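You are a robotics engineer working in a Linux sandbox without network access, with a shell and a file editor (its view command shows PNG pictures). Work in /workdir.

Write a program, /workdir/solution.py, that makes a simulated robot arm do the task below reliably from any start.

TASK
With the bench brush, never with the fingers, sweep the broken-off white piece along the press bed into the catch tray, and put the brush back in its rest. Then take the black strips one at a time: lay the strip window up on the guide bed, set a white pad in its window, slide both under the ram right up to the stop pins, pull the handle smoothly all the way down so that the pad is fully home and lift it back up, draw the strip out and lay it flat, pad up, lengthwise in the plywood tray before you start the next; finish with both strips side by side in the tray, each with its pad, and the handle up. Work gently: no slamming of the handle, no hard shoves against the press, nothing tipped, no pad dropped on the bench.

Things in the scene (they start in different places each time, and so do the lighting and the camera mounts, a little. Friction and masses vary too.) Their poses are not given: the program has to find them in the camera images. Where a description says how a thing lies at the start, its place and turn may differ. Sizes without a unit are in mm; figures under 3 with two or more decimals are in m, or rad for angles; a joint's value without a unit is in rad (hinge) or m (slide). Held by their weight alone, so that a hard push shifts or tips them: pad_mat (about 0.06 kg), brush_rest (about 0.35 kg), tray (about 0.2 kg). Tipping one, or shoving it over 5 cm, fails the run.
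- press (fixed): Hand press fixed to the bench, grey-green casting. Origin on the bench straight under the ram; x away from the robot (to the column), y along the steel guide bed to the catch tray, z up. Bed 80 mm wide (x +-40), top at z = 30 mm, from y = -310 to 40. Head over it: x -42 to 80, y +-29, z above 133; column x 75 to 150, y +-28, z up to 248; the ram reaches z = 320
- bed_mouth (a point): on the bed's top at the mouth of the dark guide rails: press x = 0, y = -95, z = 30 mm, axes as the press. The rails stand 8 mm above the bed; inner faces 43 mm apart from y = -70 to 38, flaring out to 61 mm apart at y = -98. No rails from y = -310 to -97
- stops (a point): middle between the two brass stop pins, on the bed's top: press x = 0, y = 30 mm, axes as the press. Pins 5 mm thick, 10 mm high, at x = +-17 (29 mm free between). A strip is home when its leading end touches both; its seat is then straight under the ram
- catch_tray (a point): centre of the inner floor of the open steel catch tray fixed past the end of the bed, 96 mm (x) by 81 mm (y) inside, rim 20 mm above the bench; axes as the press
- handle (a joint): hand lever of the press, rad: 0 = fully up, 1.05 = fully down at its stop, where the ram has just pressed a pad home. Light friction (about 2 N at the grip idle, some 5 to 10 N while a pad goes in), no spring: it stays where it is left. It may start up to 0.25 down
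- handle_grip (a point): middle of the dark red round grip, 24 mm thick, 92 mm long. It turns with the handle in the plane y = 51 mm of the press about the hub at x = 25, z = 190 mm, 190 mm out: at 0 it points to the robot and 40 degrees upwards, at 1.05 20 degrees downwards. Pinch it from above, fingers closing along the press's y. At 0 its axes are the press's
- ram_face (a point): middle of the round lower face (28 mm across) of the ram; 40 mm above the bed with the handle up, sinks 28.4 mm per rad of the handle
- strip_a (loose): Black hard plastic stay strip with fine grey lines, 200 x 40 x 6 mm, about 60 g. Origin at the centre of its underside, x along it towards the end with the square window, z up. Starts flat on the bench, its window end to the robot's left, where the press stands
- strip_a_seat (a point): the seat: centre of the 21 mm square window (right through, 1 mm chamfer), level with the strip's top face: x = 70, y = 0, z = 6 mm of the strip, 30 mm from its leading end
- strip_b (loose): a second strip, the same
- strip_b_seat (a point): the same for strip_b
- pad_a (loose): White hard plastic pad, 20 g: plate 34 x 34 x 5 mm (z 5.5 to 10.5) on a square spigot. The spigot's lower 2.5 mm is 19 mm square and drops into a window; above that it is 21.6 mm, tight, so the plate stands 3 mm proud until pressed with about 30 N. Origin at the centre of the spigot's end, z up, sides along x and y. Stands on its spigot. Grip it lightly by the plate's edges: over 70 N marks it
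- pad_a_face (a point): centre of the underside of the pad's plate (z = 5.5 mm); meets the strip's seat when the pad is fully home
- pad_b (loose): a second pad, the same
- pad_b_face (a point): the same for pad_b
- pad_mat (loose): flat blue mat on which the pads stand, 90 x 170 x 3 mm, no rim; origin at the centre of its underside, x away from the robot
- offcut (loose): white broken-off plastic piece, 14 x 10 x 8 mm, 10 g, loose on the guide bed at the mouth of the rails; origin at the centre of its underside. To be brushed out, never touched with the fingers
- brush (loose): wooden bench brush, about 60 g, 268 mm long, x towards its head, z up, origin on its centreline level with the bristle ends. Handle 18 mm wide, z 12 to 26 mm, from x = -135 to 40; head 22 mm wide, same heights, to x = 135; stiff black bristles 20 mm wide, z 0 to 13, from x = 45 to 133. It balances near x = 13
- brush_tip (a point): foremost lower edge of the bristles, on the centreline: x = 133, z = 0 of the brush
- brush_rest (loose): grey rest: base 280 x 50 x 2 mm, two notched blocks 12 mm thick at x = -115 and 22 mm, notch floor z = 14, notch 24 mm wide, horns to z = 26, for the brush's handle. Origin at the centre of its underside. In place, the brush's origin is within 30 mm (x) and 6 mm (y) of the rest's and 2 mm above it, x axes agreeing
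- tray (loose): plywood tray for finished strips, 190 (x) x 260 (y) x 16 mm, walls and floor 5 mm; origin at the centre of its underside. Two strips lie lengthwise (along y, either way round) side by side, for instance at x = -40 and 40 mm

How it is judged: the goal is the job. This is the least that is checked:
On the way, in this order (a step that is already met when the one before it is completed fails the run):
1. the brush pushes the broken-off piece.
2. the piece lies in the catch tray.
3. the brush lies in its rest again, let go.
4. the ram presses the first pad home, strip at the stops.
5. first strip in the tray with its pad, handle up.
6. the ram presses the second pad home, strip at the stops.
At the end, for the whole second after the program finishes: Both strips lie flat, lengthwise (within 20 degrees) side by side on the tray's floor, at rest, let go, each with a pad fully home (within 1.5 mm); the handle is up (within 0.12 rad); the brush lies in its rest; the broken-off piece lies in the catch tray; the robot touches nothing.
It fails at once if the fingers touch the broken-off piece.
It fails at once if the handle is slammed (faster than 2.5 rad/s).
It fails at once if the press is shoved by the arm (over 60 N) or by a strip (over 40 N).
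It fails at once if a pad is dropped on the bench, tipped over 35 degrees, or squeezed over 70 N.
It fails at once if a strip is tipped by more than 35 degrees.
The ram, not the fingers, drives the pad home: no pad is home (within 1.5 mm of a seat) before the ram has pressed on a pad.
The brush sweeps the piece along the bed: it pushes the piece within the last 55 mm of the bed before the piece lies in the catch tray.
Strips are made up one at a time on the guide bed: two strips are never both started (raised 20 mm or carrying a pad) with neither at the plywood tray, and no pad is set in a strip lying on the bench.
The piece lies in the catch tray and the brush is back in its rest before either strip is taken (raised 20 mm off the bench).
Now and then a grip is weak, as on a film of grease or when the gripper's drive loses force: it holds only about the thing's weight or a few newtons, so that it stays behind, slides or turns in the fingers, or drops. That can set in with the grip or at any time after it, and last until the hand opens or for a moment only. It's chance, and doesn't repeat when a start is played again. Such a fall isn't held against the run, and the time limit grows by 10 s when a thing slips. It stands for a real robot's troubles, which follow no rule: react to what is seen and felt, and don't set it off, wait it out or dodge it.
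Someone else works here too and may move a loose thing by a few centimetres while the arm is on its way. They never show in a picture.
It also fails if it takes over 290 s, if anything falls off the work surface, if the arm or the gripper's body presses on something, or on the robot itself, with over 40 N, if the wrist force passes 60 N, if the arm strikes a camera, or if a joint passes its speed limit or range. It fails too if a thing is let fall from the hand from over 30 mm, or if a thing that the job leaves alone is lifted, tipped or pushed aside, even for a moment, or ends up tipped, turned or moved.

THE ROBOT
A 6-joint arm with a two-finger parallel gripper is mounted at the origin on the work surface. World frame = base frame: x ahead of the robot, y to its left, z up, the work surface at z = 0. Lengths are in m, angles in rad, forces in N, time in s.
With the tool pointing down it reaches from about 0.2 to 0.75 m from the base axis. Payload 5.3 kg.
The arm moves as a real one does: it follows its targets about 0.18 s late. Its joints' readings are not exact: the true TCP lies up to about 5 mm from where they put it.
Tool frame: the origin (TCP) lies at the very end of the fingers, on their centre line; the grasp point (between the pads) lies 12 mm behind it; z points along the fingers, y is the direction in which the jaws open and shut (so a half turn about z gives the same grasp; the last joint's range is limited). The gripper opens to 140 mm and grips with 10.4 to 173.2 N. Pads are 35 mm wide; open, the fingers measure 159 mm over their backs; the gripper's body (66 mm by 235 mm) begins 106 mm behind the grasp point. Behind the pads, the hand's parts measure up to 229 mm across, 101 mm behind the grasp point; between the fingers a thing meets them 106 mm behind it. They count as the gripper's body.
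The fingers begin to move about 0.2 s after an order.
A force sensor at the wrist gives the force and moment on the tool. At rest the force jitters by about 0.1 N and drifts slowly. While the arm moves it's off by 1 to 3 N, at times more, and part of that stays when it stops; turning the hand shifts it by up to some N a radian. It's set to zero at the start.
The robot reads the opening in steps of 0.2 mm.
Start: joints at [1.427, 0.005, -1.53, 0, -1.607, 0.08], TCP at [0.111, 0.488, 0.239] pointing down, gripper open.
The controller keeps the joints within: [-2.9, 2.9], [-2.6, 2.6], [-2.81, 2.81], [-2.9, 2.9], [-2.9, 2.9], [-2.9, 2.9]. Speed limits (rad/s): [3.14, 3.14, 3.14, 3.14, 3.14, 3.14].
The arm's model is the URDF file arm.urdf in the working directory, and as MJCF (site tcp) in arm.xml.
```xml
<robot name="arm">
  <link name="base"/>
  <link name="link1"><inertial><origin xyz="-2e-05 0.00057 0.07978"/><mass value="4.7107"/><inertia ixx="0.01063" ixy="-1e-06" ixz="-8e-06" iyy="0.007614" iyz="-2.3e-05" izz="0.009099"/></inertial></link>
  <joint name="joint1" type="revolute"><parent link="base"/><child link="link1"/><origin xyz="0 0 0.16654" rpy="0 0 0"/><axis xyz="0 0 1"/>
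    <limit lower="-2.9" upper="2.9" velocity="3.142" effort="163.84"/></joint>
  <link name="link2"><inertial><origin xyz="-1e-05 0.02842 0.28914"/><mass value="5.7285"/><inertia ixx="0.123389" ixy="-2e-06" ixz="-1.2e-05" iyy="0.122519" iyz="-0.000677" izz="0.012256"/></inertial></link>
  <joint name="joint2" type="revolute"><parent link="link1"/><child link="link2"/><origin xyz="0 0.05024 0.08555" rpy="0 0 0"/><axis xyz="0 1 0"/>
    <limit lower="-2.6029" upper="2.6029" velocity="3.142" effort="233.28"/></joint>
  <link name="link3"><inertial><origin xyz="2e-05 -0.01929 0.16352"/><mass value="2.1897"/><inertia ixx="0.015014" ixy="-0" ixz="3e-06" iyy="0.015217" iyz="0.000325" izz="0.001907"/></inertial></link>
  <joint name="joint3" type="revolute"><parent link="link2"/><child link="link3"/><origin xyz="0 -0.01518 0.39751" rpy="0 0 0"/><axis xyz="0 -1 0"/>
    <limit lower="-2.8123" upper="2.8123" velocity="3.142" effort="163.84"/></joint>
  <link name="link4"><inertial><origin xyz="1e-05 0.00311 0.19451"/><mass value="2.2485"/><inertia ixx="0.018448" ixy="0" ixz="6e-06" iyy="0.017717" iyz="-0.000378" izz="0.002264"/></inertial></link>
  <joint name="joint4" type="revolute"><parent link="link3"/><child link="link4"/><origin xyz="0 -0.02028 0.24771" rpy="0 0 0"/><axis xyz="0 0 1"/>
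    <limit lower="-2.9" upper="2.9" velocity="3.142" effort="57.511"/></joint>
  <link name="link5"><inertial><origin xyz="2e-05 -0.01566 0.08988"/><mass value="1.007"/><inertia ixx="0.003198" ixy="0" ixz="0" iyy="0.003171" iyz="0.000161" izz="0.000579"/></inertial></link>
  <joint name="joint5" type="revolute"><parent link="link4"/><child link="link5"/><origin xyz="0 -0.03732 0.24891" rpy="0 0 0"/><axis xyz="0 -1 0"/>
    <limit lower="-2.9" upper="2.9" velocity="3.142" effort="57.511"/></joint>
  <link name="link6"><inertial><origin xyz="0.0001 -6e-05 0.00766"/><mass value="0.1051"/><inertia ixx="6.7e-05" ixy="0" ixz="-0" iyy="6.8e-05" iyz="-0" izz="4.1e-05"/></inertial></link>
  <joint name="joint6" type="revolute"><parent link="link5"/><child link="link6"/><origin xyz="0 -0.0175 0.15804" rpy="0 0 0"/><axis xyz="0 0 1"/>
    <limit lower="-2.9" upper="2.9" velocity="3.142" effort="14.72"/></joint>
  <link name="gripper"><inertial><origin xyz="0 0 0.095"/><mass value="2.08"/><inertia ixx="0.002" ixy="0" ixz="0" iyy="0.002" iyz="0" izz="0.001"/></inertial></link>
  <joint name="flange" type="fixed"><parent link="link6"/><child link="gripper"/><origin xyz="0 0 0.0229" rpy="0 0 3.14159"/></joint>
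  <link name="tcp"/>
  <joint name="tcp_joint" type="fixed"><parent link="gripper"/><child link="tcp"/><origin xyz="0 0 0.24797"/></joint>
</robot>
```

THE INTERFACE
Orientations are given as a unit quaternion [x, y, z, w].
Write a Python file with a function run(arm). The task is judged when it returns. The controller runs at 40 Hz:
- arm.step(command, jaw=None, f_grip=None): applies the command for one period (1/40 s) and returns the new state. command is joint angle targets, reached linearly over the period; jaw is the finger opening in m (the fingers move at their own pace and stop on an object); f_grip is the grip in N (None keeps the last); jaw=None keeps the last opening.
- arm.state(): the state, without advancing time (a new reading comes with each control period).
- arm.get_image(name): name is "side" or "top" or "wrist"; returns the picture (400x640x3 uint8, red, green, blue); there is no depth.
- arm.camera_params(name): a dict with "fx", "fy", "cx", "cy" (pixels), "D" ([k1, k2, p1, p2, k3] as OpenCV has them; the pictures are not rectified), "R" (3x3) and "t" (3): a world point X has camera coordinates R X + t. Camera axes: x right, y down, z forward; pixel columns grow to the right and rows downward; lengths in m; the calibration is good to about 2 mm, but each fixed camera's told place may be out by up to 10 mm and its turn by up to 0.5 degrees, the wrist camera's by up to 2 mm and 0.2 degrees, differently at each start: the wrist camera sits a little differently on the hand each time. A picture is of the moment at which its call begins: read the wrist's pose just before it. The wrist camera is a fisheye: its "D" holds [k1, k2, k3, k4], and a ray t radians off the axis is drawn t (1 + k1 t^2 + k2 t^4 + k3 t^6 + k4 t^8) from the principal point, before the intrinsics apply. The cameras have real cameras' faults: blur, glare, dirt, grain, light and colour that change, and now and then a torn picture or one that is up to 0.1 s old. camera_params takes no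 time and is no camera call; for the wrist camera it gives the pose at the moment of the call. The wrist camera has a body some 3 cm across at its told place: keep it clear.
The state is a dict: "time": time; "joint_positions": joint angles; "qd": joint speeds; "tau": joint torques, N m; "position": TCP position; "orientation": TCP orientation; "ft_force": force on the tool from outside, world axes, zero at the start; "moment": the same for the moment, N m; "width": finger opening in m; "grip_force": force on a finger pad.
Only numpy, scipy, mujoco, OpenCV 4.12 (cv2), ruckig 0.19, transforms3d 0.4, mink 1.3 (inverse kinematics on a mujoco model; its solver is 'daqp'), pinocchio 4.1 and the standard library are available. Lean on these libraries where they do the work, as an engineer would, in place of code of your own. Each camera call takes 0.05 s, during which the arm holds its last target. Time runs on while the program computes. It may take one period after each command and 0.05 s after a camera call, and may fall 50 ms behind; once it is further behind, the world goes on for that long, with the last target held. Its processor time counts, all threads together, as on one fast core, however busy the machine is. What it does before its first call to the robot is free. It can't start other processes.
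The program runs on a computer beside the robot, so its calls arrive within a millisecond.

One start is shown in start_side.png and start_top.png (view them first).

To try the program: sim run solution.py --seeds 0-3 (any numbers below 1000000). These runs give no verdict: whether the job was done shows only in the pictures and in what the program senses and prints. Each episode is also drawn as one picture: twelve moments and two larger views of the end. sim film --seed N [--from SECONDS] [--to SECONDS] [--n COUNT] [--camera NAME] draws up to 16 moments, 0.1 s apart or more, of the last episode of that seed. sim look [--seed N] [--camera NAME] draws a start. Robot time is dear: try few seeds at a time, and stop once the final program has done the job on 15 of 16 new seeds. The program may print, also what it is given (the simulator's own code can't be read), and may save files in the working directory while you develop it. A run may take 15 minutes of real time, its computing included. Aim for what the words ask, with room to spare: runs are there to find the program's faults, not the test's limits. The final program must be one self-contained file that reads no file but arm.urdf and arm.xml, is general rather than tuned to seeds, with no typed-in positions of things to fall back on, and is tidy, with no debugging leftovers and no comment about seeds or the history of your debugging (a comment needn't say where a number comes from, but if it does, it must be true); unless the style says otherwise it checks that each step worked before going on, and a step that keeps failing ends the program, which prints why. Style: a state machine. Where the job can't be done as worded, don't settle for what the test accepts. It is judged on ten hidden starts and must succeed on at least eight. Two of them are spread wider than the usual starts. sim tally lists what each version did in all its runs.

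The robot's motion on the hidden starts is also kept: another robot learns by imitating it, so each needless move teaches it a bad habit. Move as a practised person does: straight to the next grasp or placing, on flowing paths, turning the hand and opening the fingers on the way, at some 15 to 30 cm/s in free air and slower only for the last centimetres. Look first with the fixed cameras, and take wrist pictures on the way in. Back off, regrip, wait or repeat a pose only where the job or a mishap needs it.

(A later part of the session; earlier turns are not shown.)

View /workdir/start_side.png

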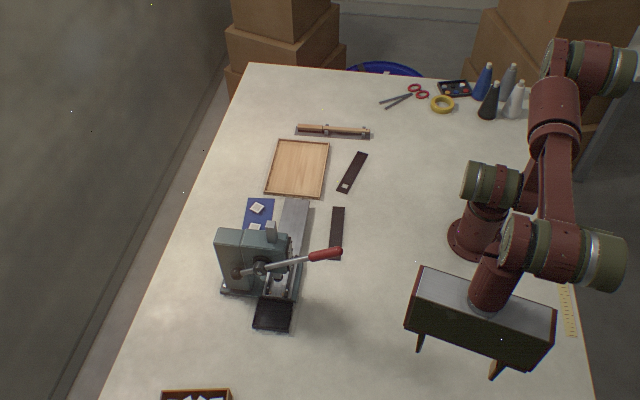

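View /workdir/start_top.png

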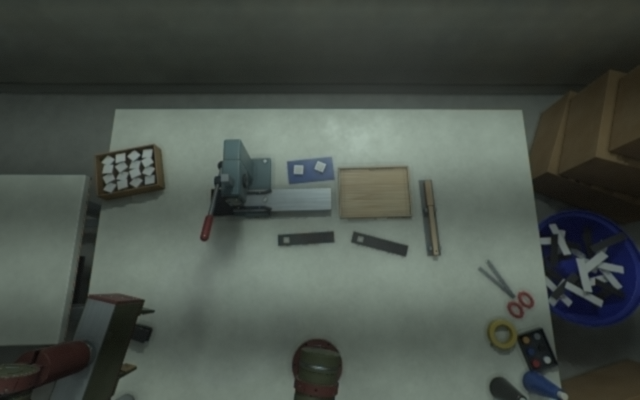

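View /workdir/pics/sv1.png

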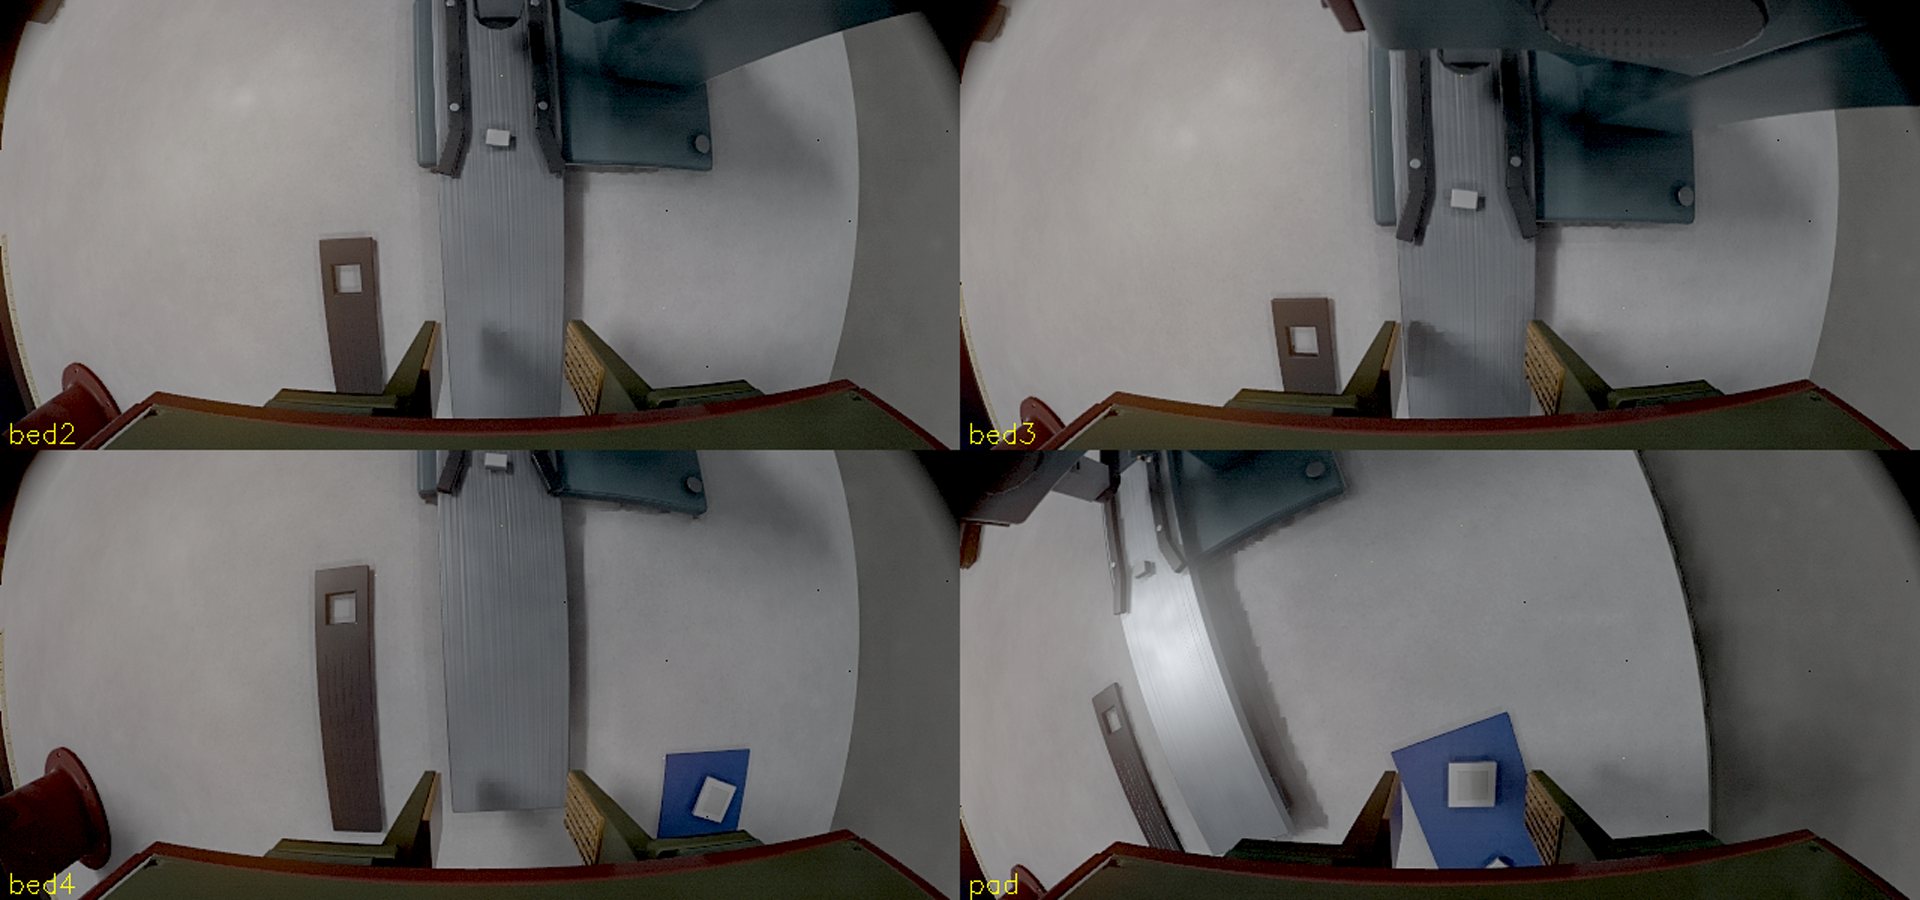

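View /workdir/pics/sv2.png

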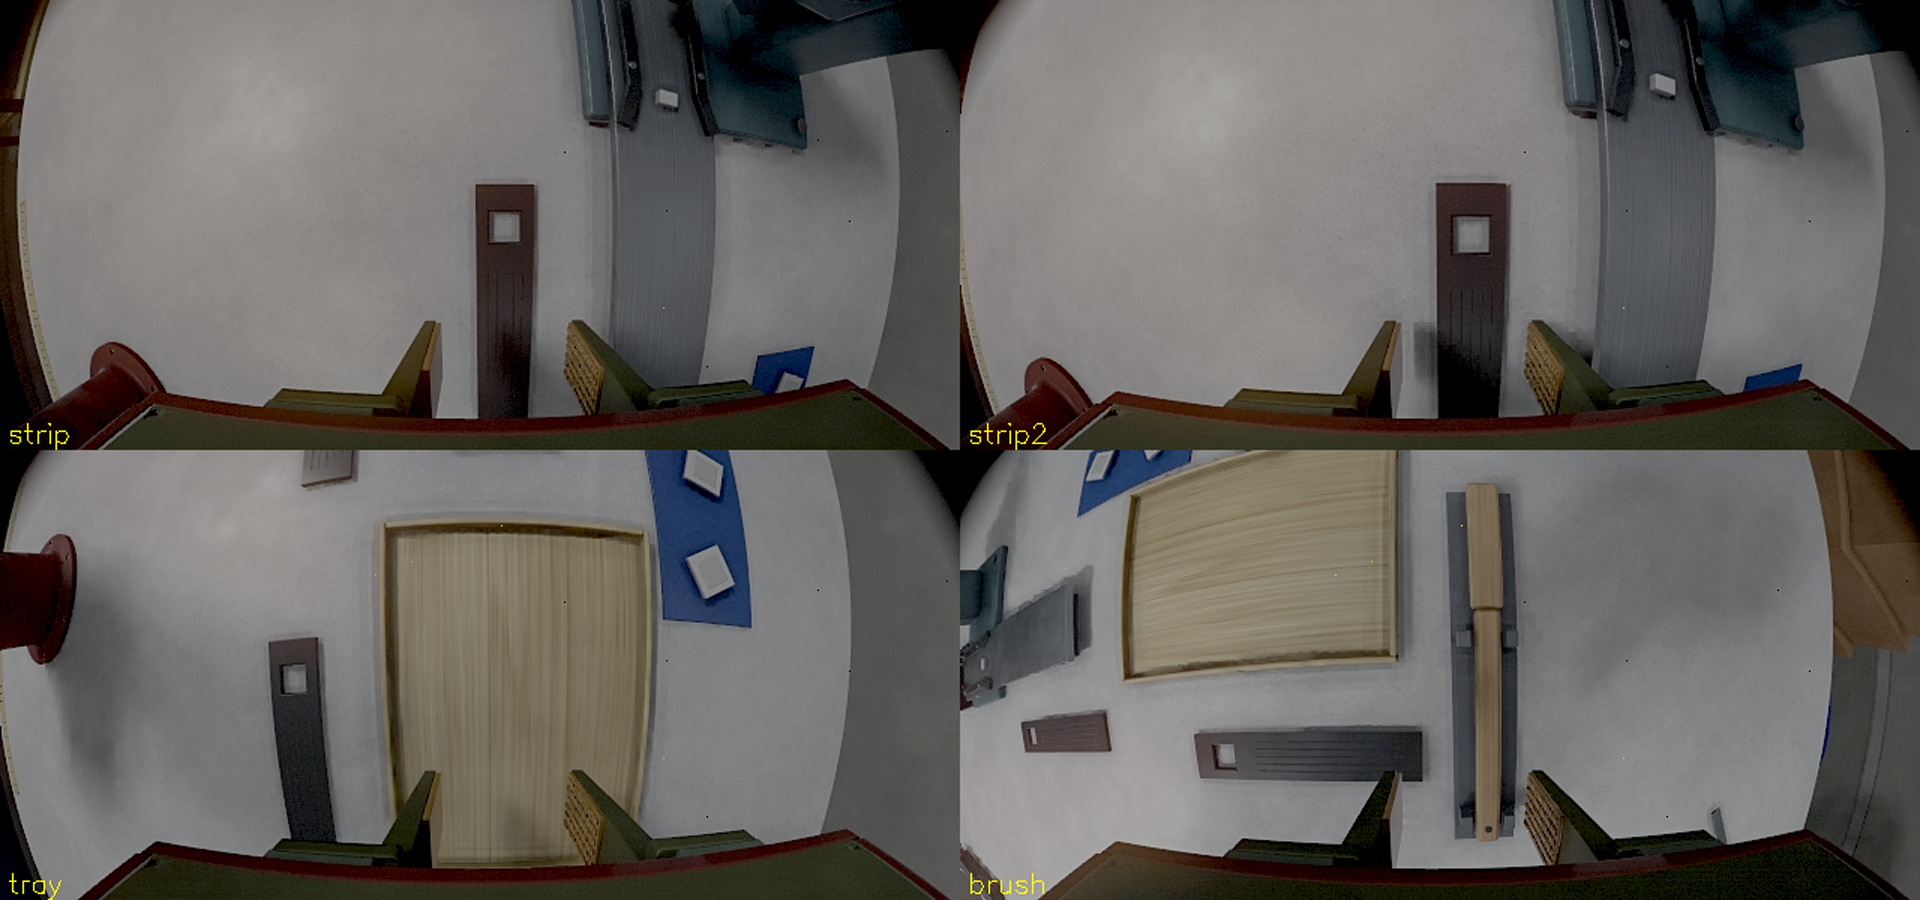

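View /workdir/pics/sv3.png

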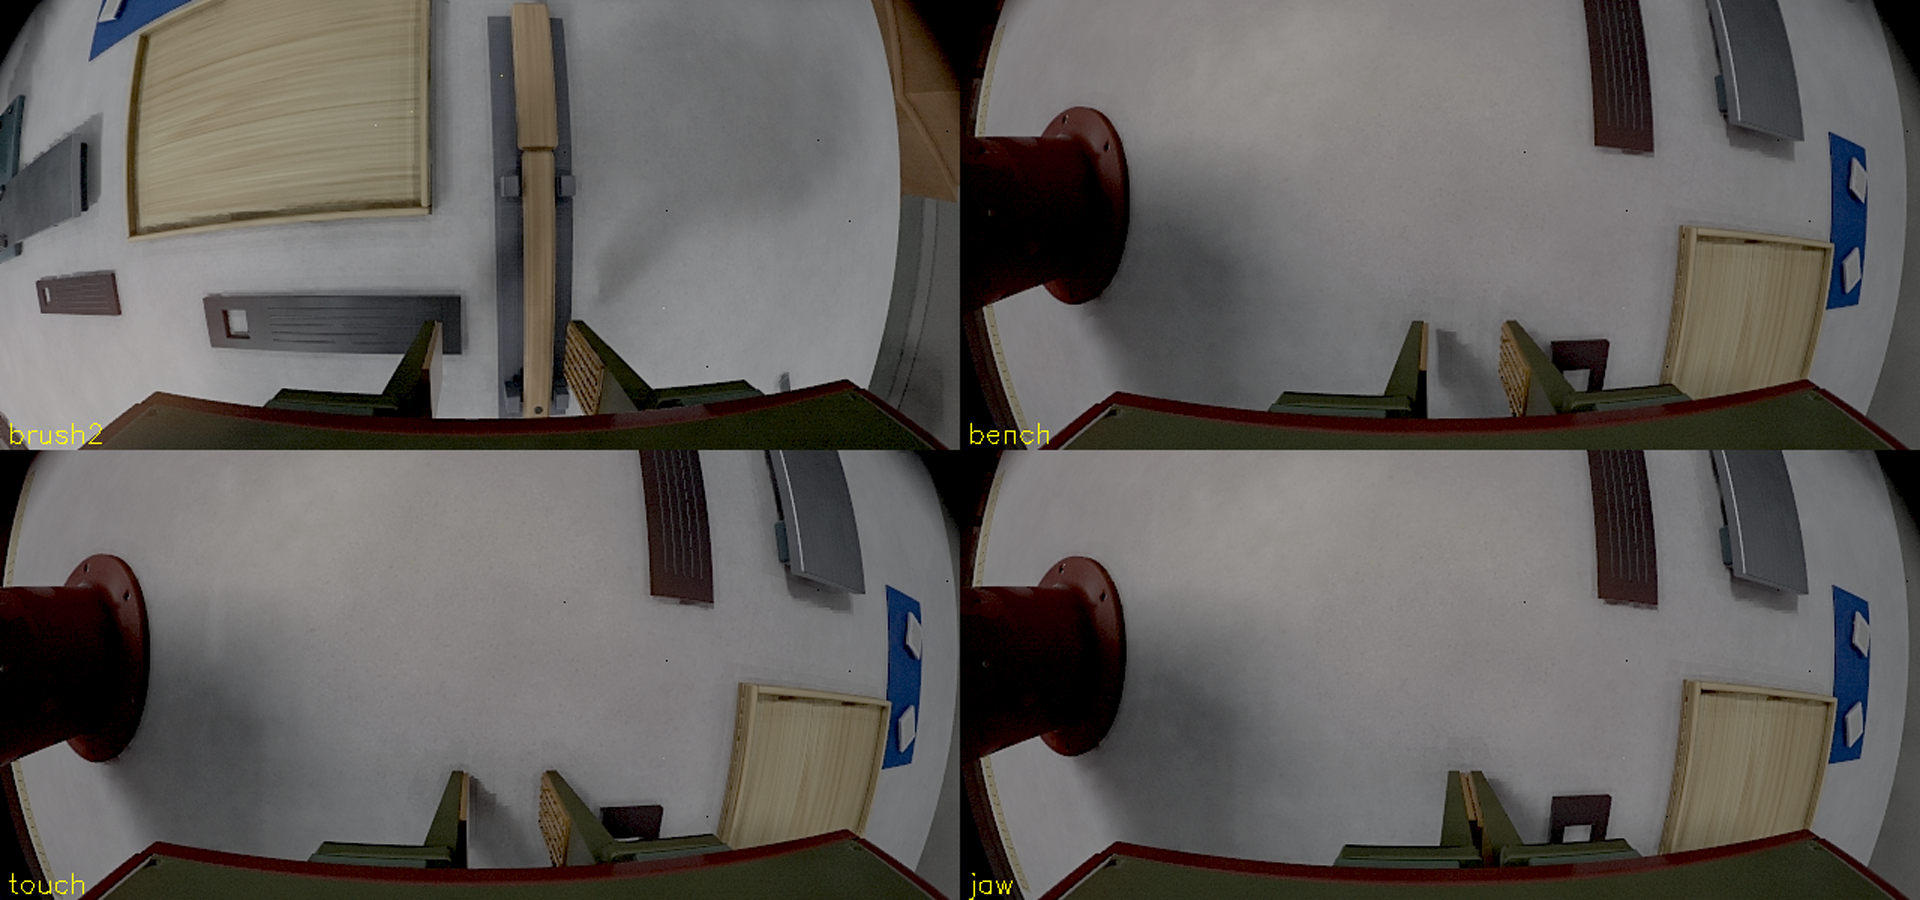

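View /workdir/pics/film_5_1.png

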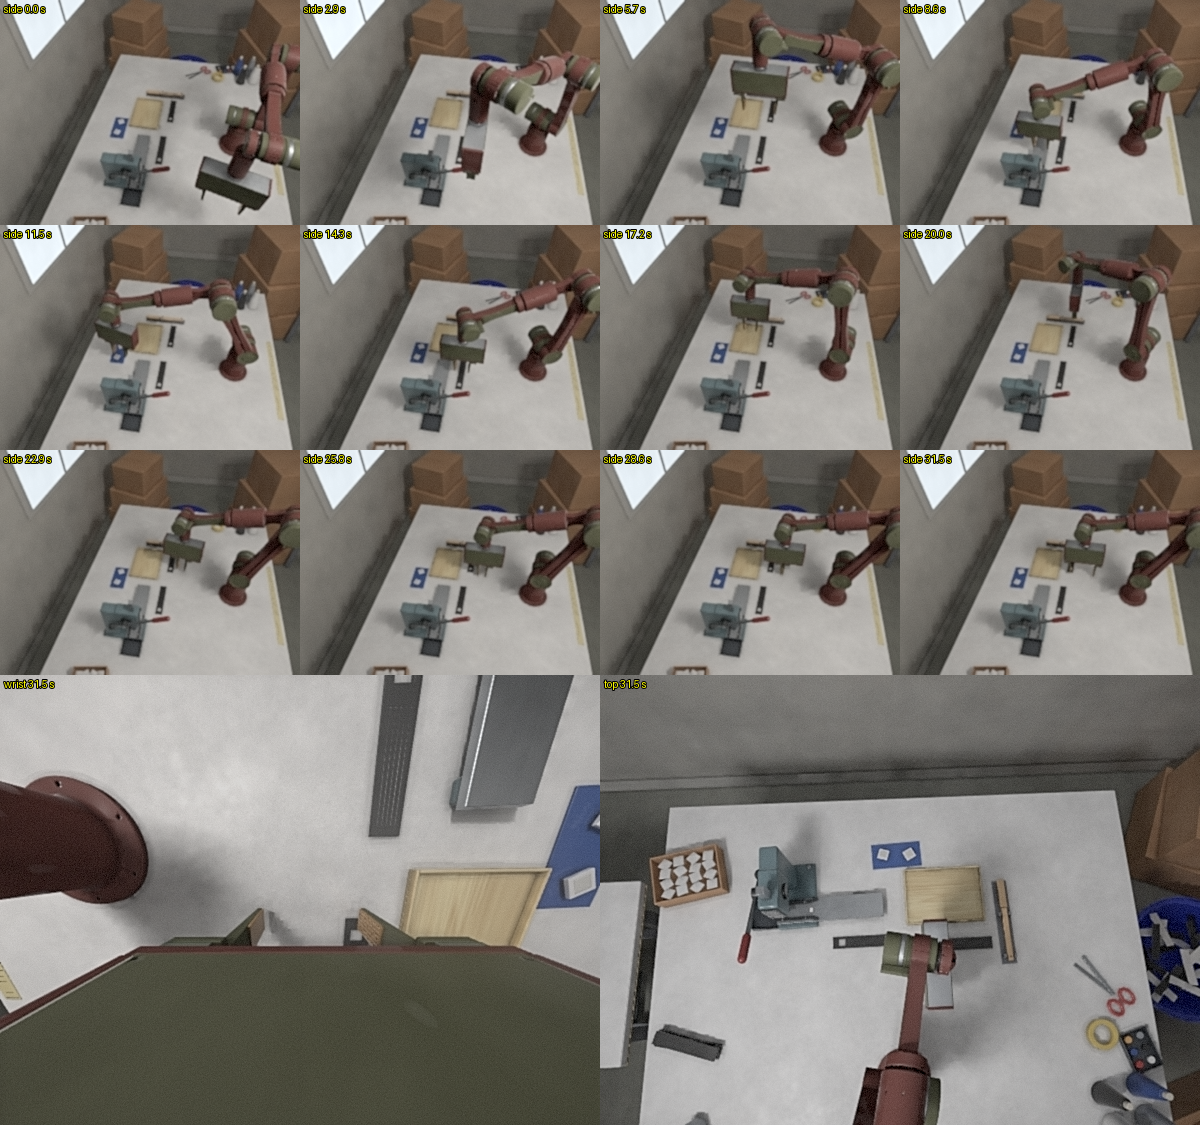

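```bash
cd /workdir; python - <<'E'
import pickle,numpy as np
np.set_printoptions(precision=2,suppress=True,linewidth=200)
shots,log=pickle.load(open('data/survey.pkl','rb'))
P=np.array([l[0] for l in log]);S=[l[1] for l in log]
X=np.array([s['position'] for s in S]);F=np.array([s['ft_force'] for s in S]);T=np.array([s['time'] for s in S]);W=np.array([s['width'] for s in S]);M=np.array([s['moment'] for s in S])
print(np.unique(np.round(np.diff(T),3),return_counts=True))
for n,s,p,im in shots:
    i=np.searchsorted(T,s['time']-1e-6);i=min(i,len(T)-1);print(n,round(s['time'],2),(s['position']-P[i,:3])*1e3,s['ft_force'],s['moment'],s['width'])
for i in range(100,215,3): print(i,P[i,:3]*1e3,(X[i]-P[i,:3])*1e3,F[i])
k=np.argmax(F[:,2])
for i in range(k-40,k+40): print(i,P[i,2]*1e3,round(X[i,2]*1e3,2),F[i],M[i])
print(W[-125:]*1e3)
for L in range(4,10): print(L,np.abs(X[L:]-P[:-L,:3]).max()*1e3)
E
```

```text
(array([0.03, 0.07]), array([1158,   15]))
start 0.0 [-0.06  0.02 -0.11] [0. 0. 0.] [0.01 0.01 0.  ] 0.140379
handle 3.55 [-0.89  0.27  0.1 ] [-0.76  0.32 -0.22] [-0.02 -0.02 -0.01] 0.139941
high 5.85 [-0.27  0.49 -0.49] [ 0.16  0.14 -0.03] [-0.   -0.02  0.  ] 0.139941
bed1 7.7 [-0.19  0.1   1.19] [ 0.33  0.02 -0.12] [0.01 0.01 0.01] 0.139941
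bed2 8.57 [-0.02  0.06  1.48] [ 0.29  0.23 -0.36] [ 0.03 -0.    0.  ] 0.07008
bed3 9.32 [-2.16 -1.96 -1.4 ] [0.03 0.57 0.02] [ 0.04 -0.01 -0.01] 0.07008
bed4 10.45 [ 1.29  1.88 -0.44] [0.2  0.05 0.51] [-0.02  0.01  0.01] 0.07008
pad 11.9 [-1.43  0.03  1.3 ] [0.1  0.12 0.3 ] [ 0.02 -0.02 -0.01] 0.07008
strip 14.07 [ 0.58 -0.44  0.01] [0.26 0.36 0.04] [0.02 0.01 0.01] 0.07008
strip2 14.82 [0.35 0.24 2.07] [ 0.35 -0.01 -0.15] [-0.  0.  0.] 0.07008
tray 17.68 [-0.23  0.68  0.06] [ 0.08  0.11 -0.15] [-0.01 -0.02 -0.01] 0.07008
brush 19.98 [ 0.58 -0.52 -0.47] [-1.2  -0.03 -0.01] [ 0.01  0.   -0.  ] 0.07008
brush2 20.73 [-0.32 -0.15  1.81] [-1.02 -0.24 -0.06] [-0.   -0.01 -0.01] 0.07008
bench 23.43 [-0.02 -1.31  0.87] [ 0.22  0.38 -0.07] [ 0.01 -0.    0.01] 0.040077
touch 26.35 [0.03 0.18 1.85] [-6.1   4.03 30.71] [ 1.17  2.11 -0.07] 0.040077
jaw 28.6 [0.04 0.17 0.  ] [ 0.24  0.09 -0.01] [ 0.01 -0.   -0.01] 0.000438
jaw 30.15 [ 0.03  0.17 -0.  ] [0.17 0.16 0.03] [ 0.02  0.01 -0.01] 0.139941
100 [285.59 430.08 395.76] [-38.02   8.38   1.93] [-1.54  1.2  -0.38]
103 [304.09 425.78 394.85] [-40.63   8.85   2.03] [-1.18  0.52  0.72]
106 [322.5  421.5  393.94] [-41.97   9.17   2.13] [-1.02 -0.92  0.64]
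109 [340.25 417.37 393.06] [-41.94   9.26   2.18] [-1.4  -0.22  1.12]
112 [356.8  413.52 392.24] [-40.5    9.16   2.08] [-1.14  0.78 -0.31]
115 [371.59 410.08 391.51] [-37.65   8.88   1.95] [-1.9  -0.43  0.2 ]
118 [384.06 407.17 390.89] [-33.36   8.35   1.7 ] [-0.34 -0.71 -0.09]
121 [393.66 404.94 390.41] [-27.88   7.28   1.39] [-0.2  -0.22 -0.36]
124 [399.82 403.51 390.11] [-21.48   5.41   0.98] [ 0.16 -0.57 -0.19]
127 [402. 403. 390.] [-13.72   3.44   0.54] [ 0.56  0.41 -0.77]
130 [402. 403. 390.] [-7.06  1.74  0.16] [-0.07  0.06 -0.38]
133 [402. 403. 390.] [-3.42  0.82  0.  ] [-0.23 -0.27  0.08]
136 [402. 403. 390.] [-1.69  0.39 -0.  ] [-0.53  0.06  0.02]
139 [402. 403. 390.] [-0.89  0.27  0.1 ] [-0.76  0.32 -0.22]
142 [402.11 401.91 390.  ] [-0.56  1.25  0.17] [-0.94  0.31 -0.12]
145 [402.42 398.77 390.  ] [-0.62  4.18  0.2 ] [-0.74  0.49 -0.29]
148 [402.92 393.75 390.  ] [-0.32  8.39  0.15] [-1.23  0.52 -0.4 ]
151 [403.59 387.01 390.  ] [-0.24 12.67 -0.76] [-1.33  1.17 -0.52]
154 [404.42 378.72 390.  ] [-0.81 16.06 -1.64] [-1.67  1.18 -1.31]
157 [405.38 369.07 390.  ] [-1.66 18.96 -1.93] [-0.76  1.54  0.03]
160 [406.46 358.22 390.  ] [-2.65 21.37 -1.94] [-1.02  0.41  0.05]
163 [407.64 346.33 390.  ] [-3.21 23.81 -1.85] [-1.06  0.16  0.1 ]
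166 [408.91 333.6  390.  ] [-3.32 26.36 -1.73] [ 0.07  0.63 -0.09]
169 [410.25 320.17 390.  ] [-3.44 28.39 -1.6 ] [-0.03 -0.02  0.68]
172 [411.64 306.23 390.  ] [-3.57 30.05 -1.42] [-0.72 -0.62  0.96]
175 [413.06 291.95 390.  ] [-3.65 31.3  -1.33] [-0.63  0.89  0.77]
178 [414.5 277.5 390. ] [-3.69 32.15 -1.19] [ 0.34 -0.11  1.02]
181 [415.94 263.05 390.  ] [-3.72 32.58 -1.1 ] [ 0.76 -0.8   0.33]
184 [417.36 248.77 390.  ] [-3.69 32.67 -0.98] [ 0.05 -0.37  0.83]
187 [418.75 234.83 390.  ] [-3.66 32.33 -0.88] [-0.47 -0.26  0.61]
190 [420.09 221.4  390.  ] [-3.61 31.63 -0.83] [ 0.34 -0.11  0.41]
193 [421.36 208.67 390.  ] [-3.53 30.48 -0.76] [-1.14 -1.04 -0.29]
196 [422.54 196.78 390.  ] [-3.39 29.   -0.66] [-0.36 -0.89  0.14]
199 [423.62 185.93 390.  ] [-3.24 27.07 -0.62] [-0.04  0.22 -0.18]
202 [424.58 176.28 390.  ] [-3.1  24.75 -0.6 ] [-0.16 -1.03  0.28]
205 [425.41 167.99 390.  ] [-2.87 22.07 -0.55] [ 0.02  0.33 -1.5 ]
208 [426.08 161.25 390.  ] [-2.59 18.97 -0.5 ] [-0.78 -0.63  0.33]
211 [426.58 156.23 390.  ] [-2.29 15.47 -0.5 ] [-0.2  -0.9  -0.59]
214 [426.89 153.09 390.  ] [-1.93 11.59 -0.48] [ 0.18 -0.51  0.02]
991 -0.2500000000000156 1.45 [ 0.22  0.13 -0.12] [-0.02 -0.01 -0.01]
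992 -0.5000000000000157 1.19 [ 0.28  0.16 -0.15] [ 0.01 -0.   -0.  ]
993 -0.7500000000000157 0.96 [ 0.35  0.06 -0.28] [ 0.   -0.01  0.01]
994 -1.0000000000000155 0.71 [0.18 0.25 0.1 ] [ 0.03 -0.01 -0.02]
995 -1.2500000000000155 0.43 [0.27 0.25 0.1 ] [ 0.01  0.02 -0.  ]
996 -1.5000000000000155 0.19 [ 0.42  0.12 -0.04] [ 0.01  0.01 -0.  ]
997 -1.7500000000000155 -0.06 [ 0.23  0.23 -0.01] [-0.    0.01 -0.01]
998 -2.0000000000000155 -0.28 [ 0.39  0.08 -0.09] [ 0.   -0.01 -0.  ]
999 -2.250000000000016 -0.55 [ 0.56  0.07 -0.09] [ 0.   -0.01  0.  ]
1000 -2.500000000000016 -0.81 [0.44 0.08 0.02] [ 0.02 -0.01 -0.02]
1001 -2.7500000000000164 -1.07 [ 0.39  0.29 -0.08] [ 0.02 -0.    0.01]
1002 -3.0000000000000164 -1.3 [0.23 0.36 0.08] [-0.    0.01 -0.01]
1003 -3.250000000000017 -1.56 [0.21 0.26 0.03] [ 0.01 -0.02 -0.  ]
1004 -3.500000000000017 -1.81 [0.45 0.23 0.57] [ 0.02  0.   -0.01]
1005 -3.7500000000000173 -1.86 [-1.81  2.03 14.74] [ 0.48  0.85 -0.06]
1006 -3.7500000000000173 -1.85 [-2.26  2.41 18.27] [ 0.64  1.05 -0.05]
1007 -3.7500000000000173 -1.89 [-2.62  2.69 21.16] [ 0.76  1.14 -0.06]
1008 -3.7500000000000173 -1.88 [-2.67  2.95 23.77] [ 0.85  1.18 -0.06]
1009 -3.7500000000000173 -1.87 [-3.    3.16 25.34] [ 0.88  1.25 -0.04]
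1010 -3.7500000000000173 -1.87 [-3.14  3.26 26.26] [ 0.92  1.26 -0.05]
1011 -3.7500000000000173 -1.9 [-3.24  3.29 27.11] [ 0.93  1.3  -0.06]
1012 -3.7500000000000173 -1.89 [-6.15  4.15 30.65] [ 1.18  2.1  -0.05]
1013 -3.7500000000000173 -1.9 [-6.03  4.1  30.72] [ 1.19  2.11 -0.06]
1014 -3.7500000000000173 -1.88 [-6.08  4.08 30.7 ] [ 1.18  2.12 -0.06]
1015 -3.7500000000000173 -1.9 [-6.18  4.08 30.68] [ 1.18  2.11 -0.04]
1016 -3.7500000000000173 -1.88 [-6.09  4.21 30.62] [ 1.18  2.11 -0.06]
1017 -3.7500000000000173 -1.9 [-6.12  4.15 30.62] [ 1.19  2.09 -0.06]
1018 -3.7500000000000173 -1.92 [-6.13  4.11 30.64] [ 1.19  2.12 -0.06]
1019 -3.7500000000000173 -1.9 [-6.16  4.15 30.68] [ 1.18  2.09 -0.05]
1020 -3.7500000000000173 -1.9 [-6.19  4.08 30.66] [ 1.17  2.11 -0.06]
1021 -3.7500000000000173 -1.9 [-6.1   4.09 30.62] [ 1.17  2.11 -0.06]
1022 -3.7500000000000173 -1.89 [-6.06  4.11 30.71] [ 1.18  2.11 -0.05]
1023 -3.7500000000000173 -1.9 [-6.16  4.09 30.68] [ 1.18  2.1  -0.06]
1024 -3.7500000000000173 -1.9 [-6.04  4.15 30.71] [ 1.19  2.09 -0.06]
1025 -3.7500000000000173 -1.9 [-6.1   4.03 30.71] [ 1.17  2.11 -0.07]
1026 -3.5253906250000173 -1.92 [-6.18  4.06 30.68] [ 1.17  2.11 -0.06]
1027 -2.8906250000000173 -1.88 [-6.19  4.04 30.68] [ 1.18  2.1  -0.05]
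1028 -1.904296875000017 -1.89 [-6.12  4.19 30.69] [ 1.18  2.1  -0.05]
1029 -0.625000000000017 -1.88 [-6.17  4.13 30.63] [ 1.18  2.11 -0.06]
1030 0.8886718749999828 -1.9 [-6.19  4.16 30.6 ] [ 1.17  2.11 -0.06]
1031 2.578124999999983 -1.88 [-6.16  4.04 30.73] [ 1.17  2.1  -0.05]
1032 4.384765624999983 -1.9 [-6.13  4.05 30.67] [ 1.17  2.1  -0.05]
1033 6.249999999999983 -1.88 [-6.14  4.11 30.69] [ 1.17  2.11 -0.06]
1034 8.115234374999984 -1.9 [-6.18  4.13 30.67] [ 1.17  2.11 -0.07]
1035 9.921874999999982 -1.87 [-0.74  1.97 18.2 ] [ 0.57  0.6  -0.05]
1036 11.611328124999984 -1.81 [ 3.39 -0.31  1.82] [-0.05 -0.49  0.01]
1037 13.124999999999984 -1.64 [ 0.53  0.25 -0.82] [ 0.03 -0.09  0.  ]
1038 14.404296874999982 -1.2 [-0.3   0.14 -1.35] [ 0.02 -0.   -0.  ]
1039 15.390624999999984 -0.39 [-0.84  0.26 -1.29] [ 0.01  0.07 -0.02]
1040 16.025390624999982 0.86 [-0.63  0.16 -0.46] [ 0.02  0.08 -0.02]
1041 16.249999999999982 2.32 [-0.86 -0.   -0.2 ] [ 0.02  0.05 -0.01]
1042 16.249999999999982 3.94 [-0.92  0.23  0.27] [ 0.02  0.03 -0.01]
1043 16.249999999999982 5.5 [-0.64  0.22  0.47] [ 0.01  0.01 -0.01]
1044 16.249999999999982 7.03 [-0.4   0.41  0.65] [ 0.01 -0.01  0.  ]
1045 16.249999999999982 8.39 [-0.13  0.47  1.36] [-0.   -0.02 -0.  ]
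1046 16.249999999999982 9.6 [0.34 0.38 1.26] [-0.   -0.03  0.01]
1047 16.249999999999982 10.6 [0.24 0.52 0.91] [-0.   -0.02 -0.  ]
1048 16.249999999999982 11.49 [0.05 0.29 0.62] [ 0.02 -0.03  0.01]
1049 16.249999999999982 12.26 [0.31 0.22 0.66] [ 0.   -0.02 -0.01]
1050 16.249999999999982 12.9 [0.26 0.48 0.44] [ 0.   -0.03  0.  ]
1051 16.249999999999982 13.4 [0.14 0.53 0.49] [ 0.01 -0.02 -0.01]
1052 16.249999999999982 13.86 [0.26 0.4  0.21] [ 0.02 -0.02  0.  ]
1053 16.249999999999982 14.26 [0.14 0.04 0.23] [-0.   -0.   -0.02]
1054 16.249999999999982 14.57 [ 0.13 -0.06  0.42] [-0. -0. -0.]
1055 16.249999999999982 14.82 [ 0.31 -0.12  0.19] [-0.   -0.02 -0.01]
1056 16.249999999999982 15.07 [0.28 0.16 0.11] [ 0.   -0.01 -0.  ]
1057 16.249999999999982 15.25 [0.29 0.05 0.13] [ 0.01 -0.01 -0.01]
1058 16.249999999999982 15.43 [0.27 0.09 0.01] [ 0.01 -0.01  0.  ]
1059 16.249999999999982 15.55 [0.2  0.14 0.12] [-0.  0.  0.]
1060 16.249999999999982 15.65 [ 0.4   0.18 -0.02] [ 0.03 -0.01 -0.01]
1061 16.249999999999982 15.77 [ 0.25  0.13 -0.03] [ 0.   -0.01  0.  ]
1062 16.249999999999982 15.84 [ 0.29  0.11 -0.2 ] [ 0.  0. -0.]
1063 16.249999999999982 15.93 [0.19 0.06 0.05] [-0.    0.01 -0.01]
1064 16.249999999999982 15.95 [ 0.17  0.15 -0.06] [ 0.   -0.01 -0.01]
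1065 16.249999999999982 16.02 [ 0.31  0.22 -0.11] [-0.   -0.   -0.01]
1066 16.249999999999982 16.07 [ 0.3   0.19 -0.1 ] [ 0.01 -0.01 -0.01]
1067 16.249999999999982 16.09 [ 0.29  0.24 -0.28] [ 0.01  0.   -0.  ]
1068 16.249999999999982 16.13 [ 0.21  0.25 -0.03] [ 0.01 -0.01 -0.01]
1069 16.249999999999982 16.16 [ 0.11  0.14 -0.04] [-0.01 -0.   -0.  ]
1070 16.249999999999982 16.16 [ 0.11  0.09 -0.09] [ 0.   -0.   -0.01]
[ 40.08  40.08  40.08  40.08  40.08  40.08  40.08  40.08  40.08  40.08  40.08  40.08  40.08  37.89  33.51  27.81  21.46  14.67   8.54   5.04   3.07   1.75   1.09   0.66   0.44   0.44   0.44   0.44
   0.44   0.44   0.44   0.44   0.44   0.44   0.44   0.44   0.44   0.44   0.44   0.44   0.44   0.44   0.44   0.44   0.44   0.44   0.44   0.44   0.44   0.44   0.44   0.44   0.44   0.44   0.44   0.44
   0.44   0.44   0.44   0.44   0.44   0.44   0.44   0.44   0.44   0.44   0.44   0.44   0.44   0.44   0.44   0.44   0.44   2.63   7.01  12.7   19.05  25.84  33.07  40.3   47.52  54.97  62.42  69.86
  77.53  84.97  92.42  99.86 107.31 114.98 122.42 129.43 133.81 136.22 137.75 138.63 139.28 139.5  139.72 139.94 139.94 139.94 139.94 139.94 139.94 139.94 139.94 139.94 139.94 139.94 139.94 139.94
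 139.94 139.94 139.94 139.94 139.94 139.94 139.94 139.94 139.94 139.94 139.94 139.94 139.94]
4 20.668618300538512
5 15.114904419523484
6 10.409106494435576
7 8.119662551527483
8 10.444916225605782
9 15.686849193910085
```

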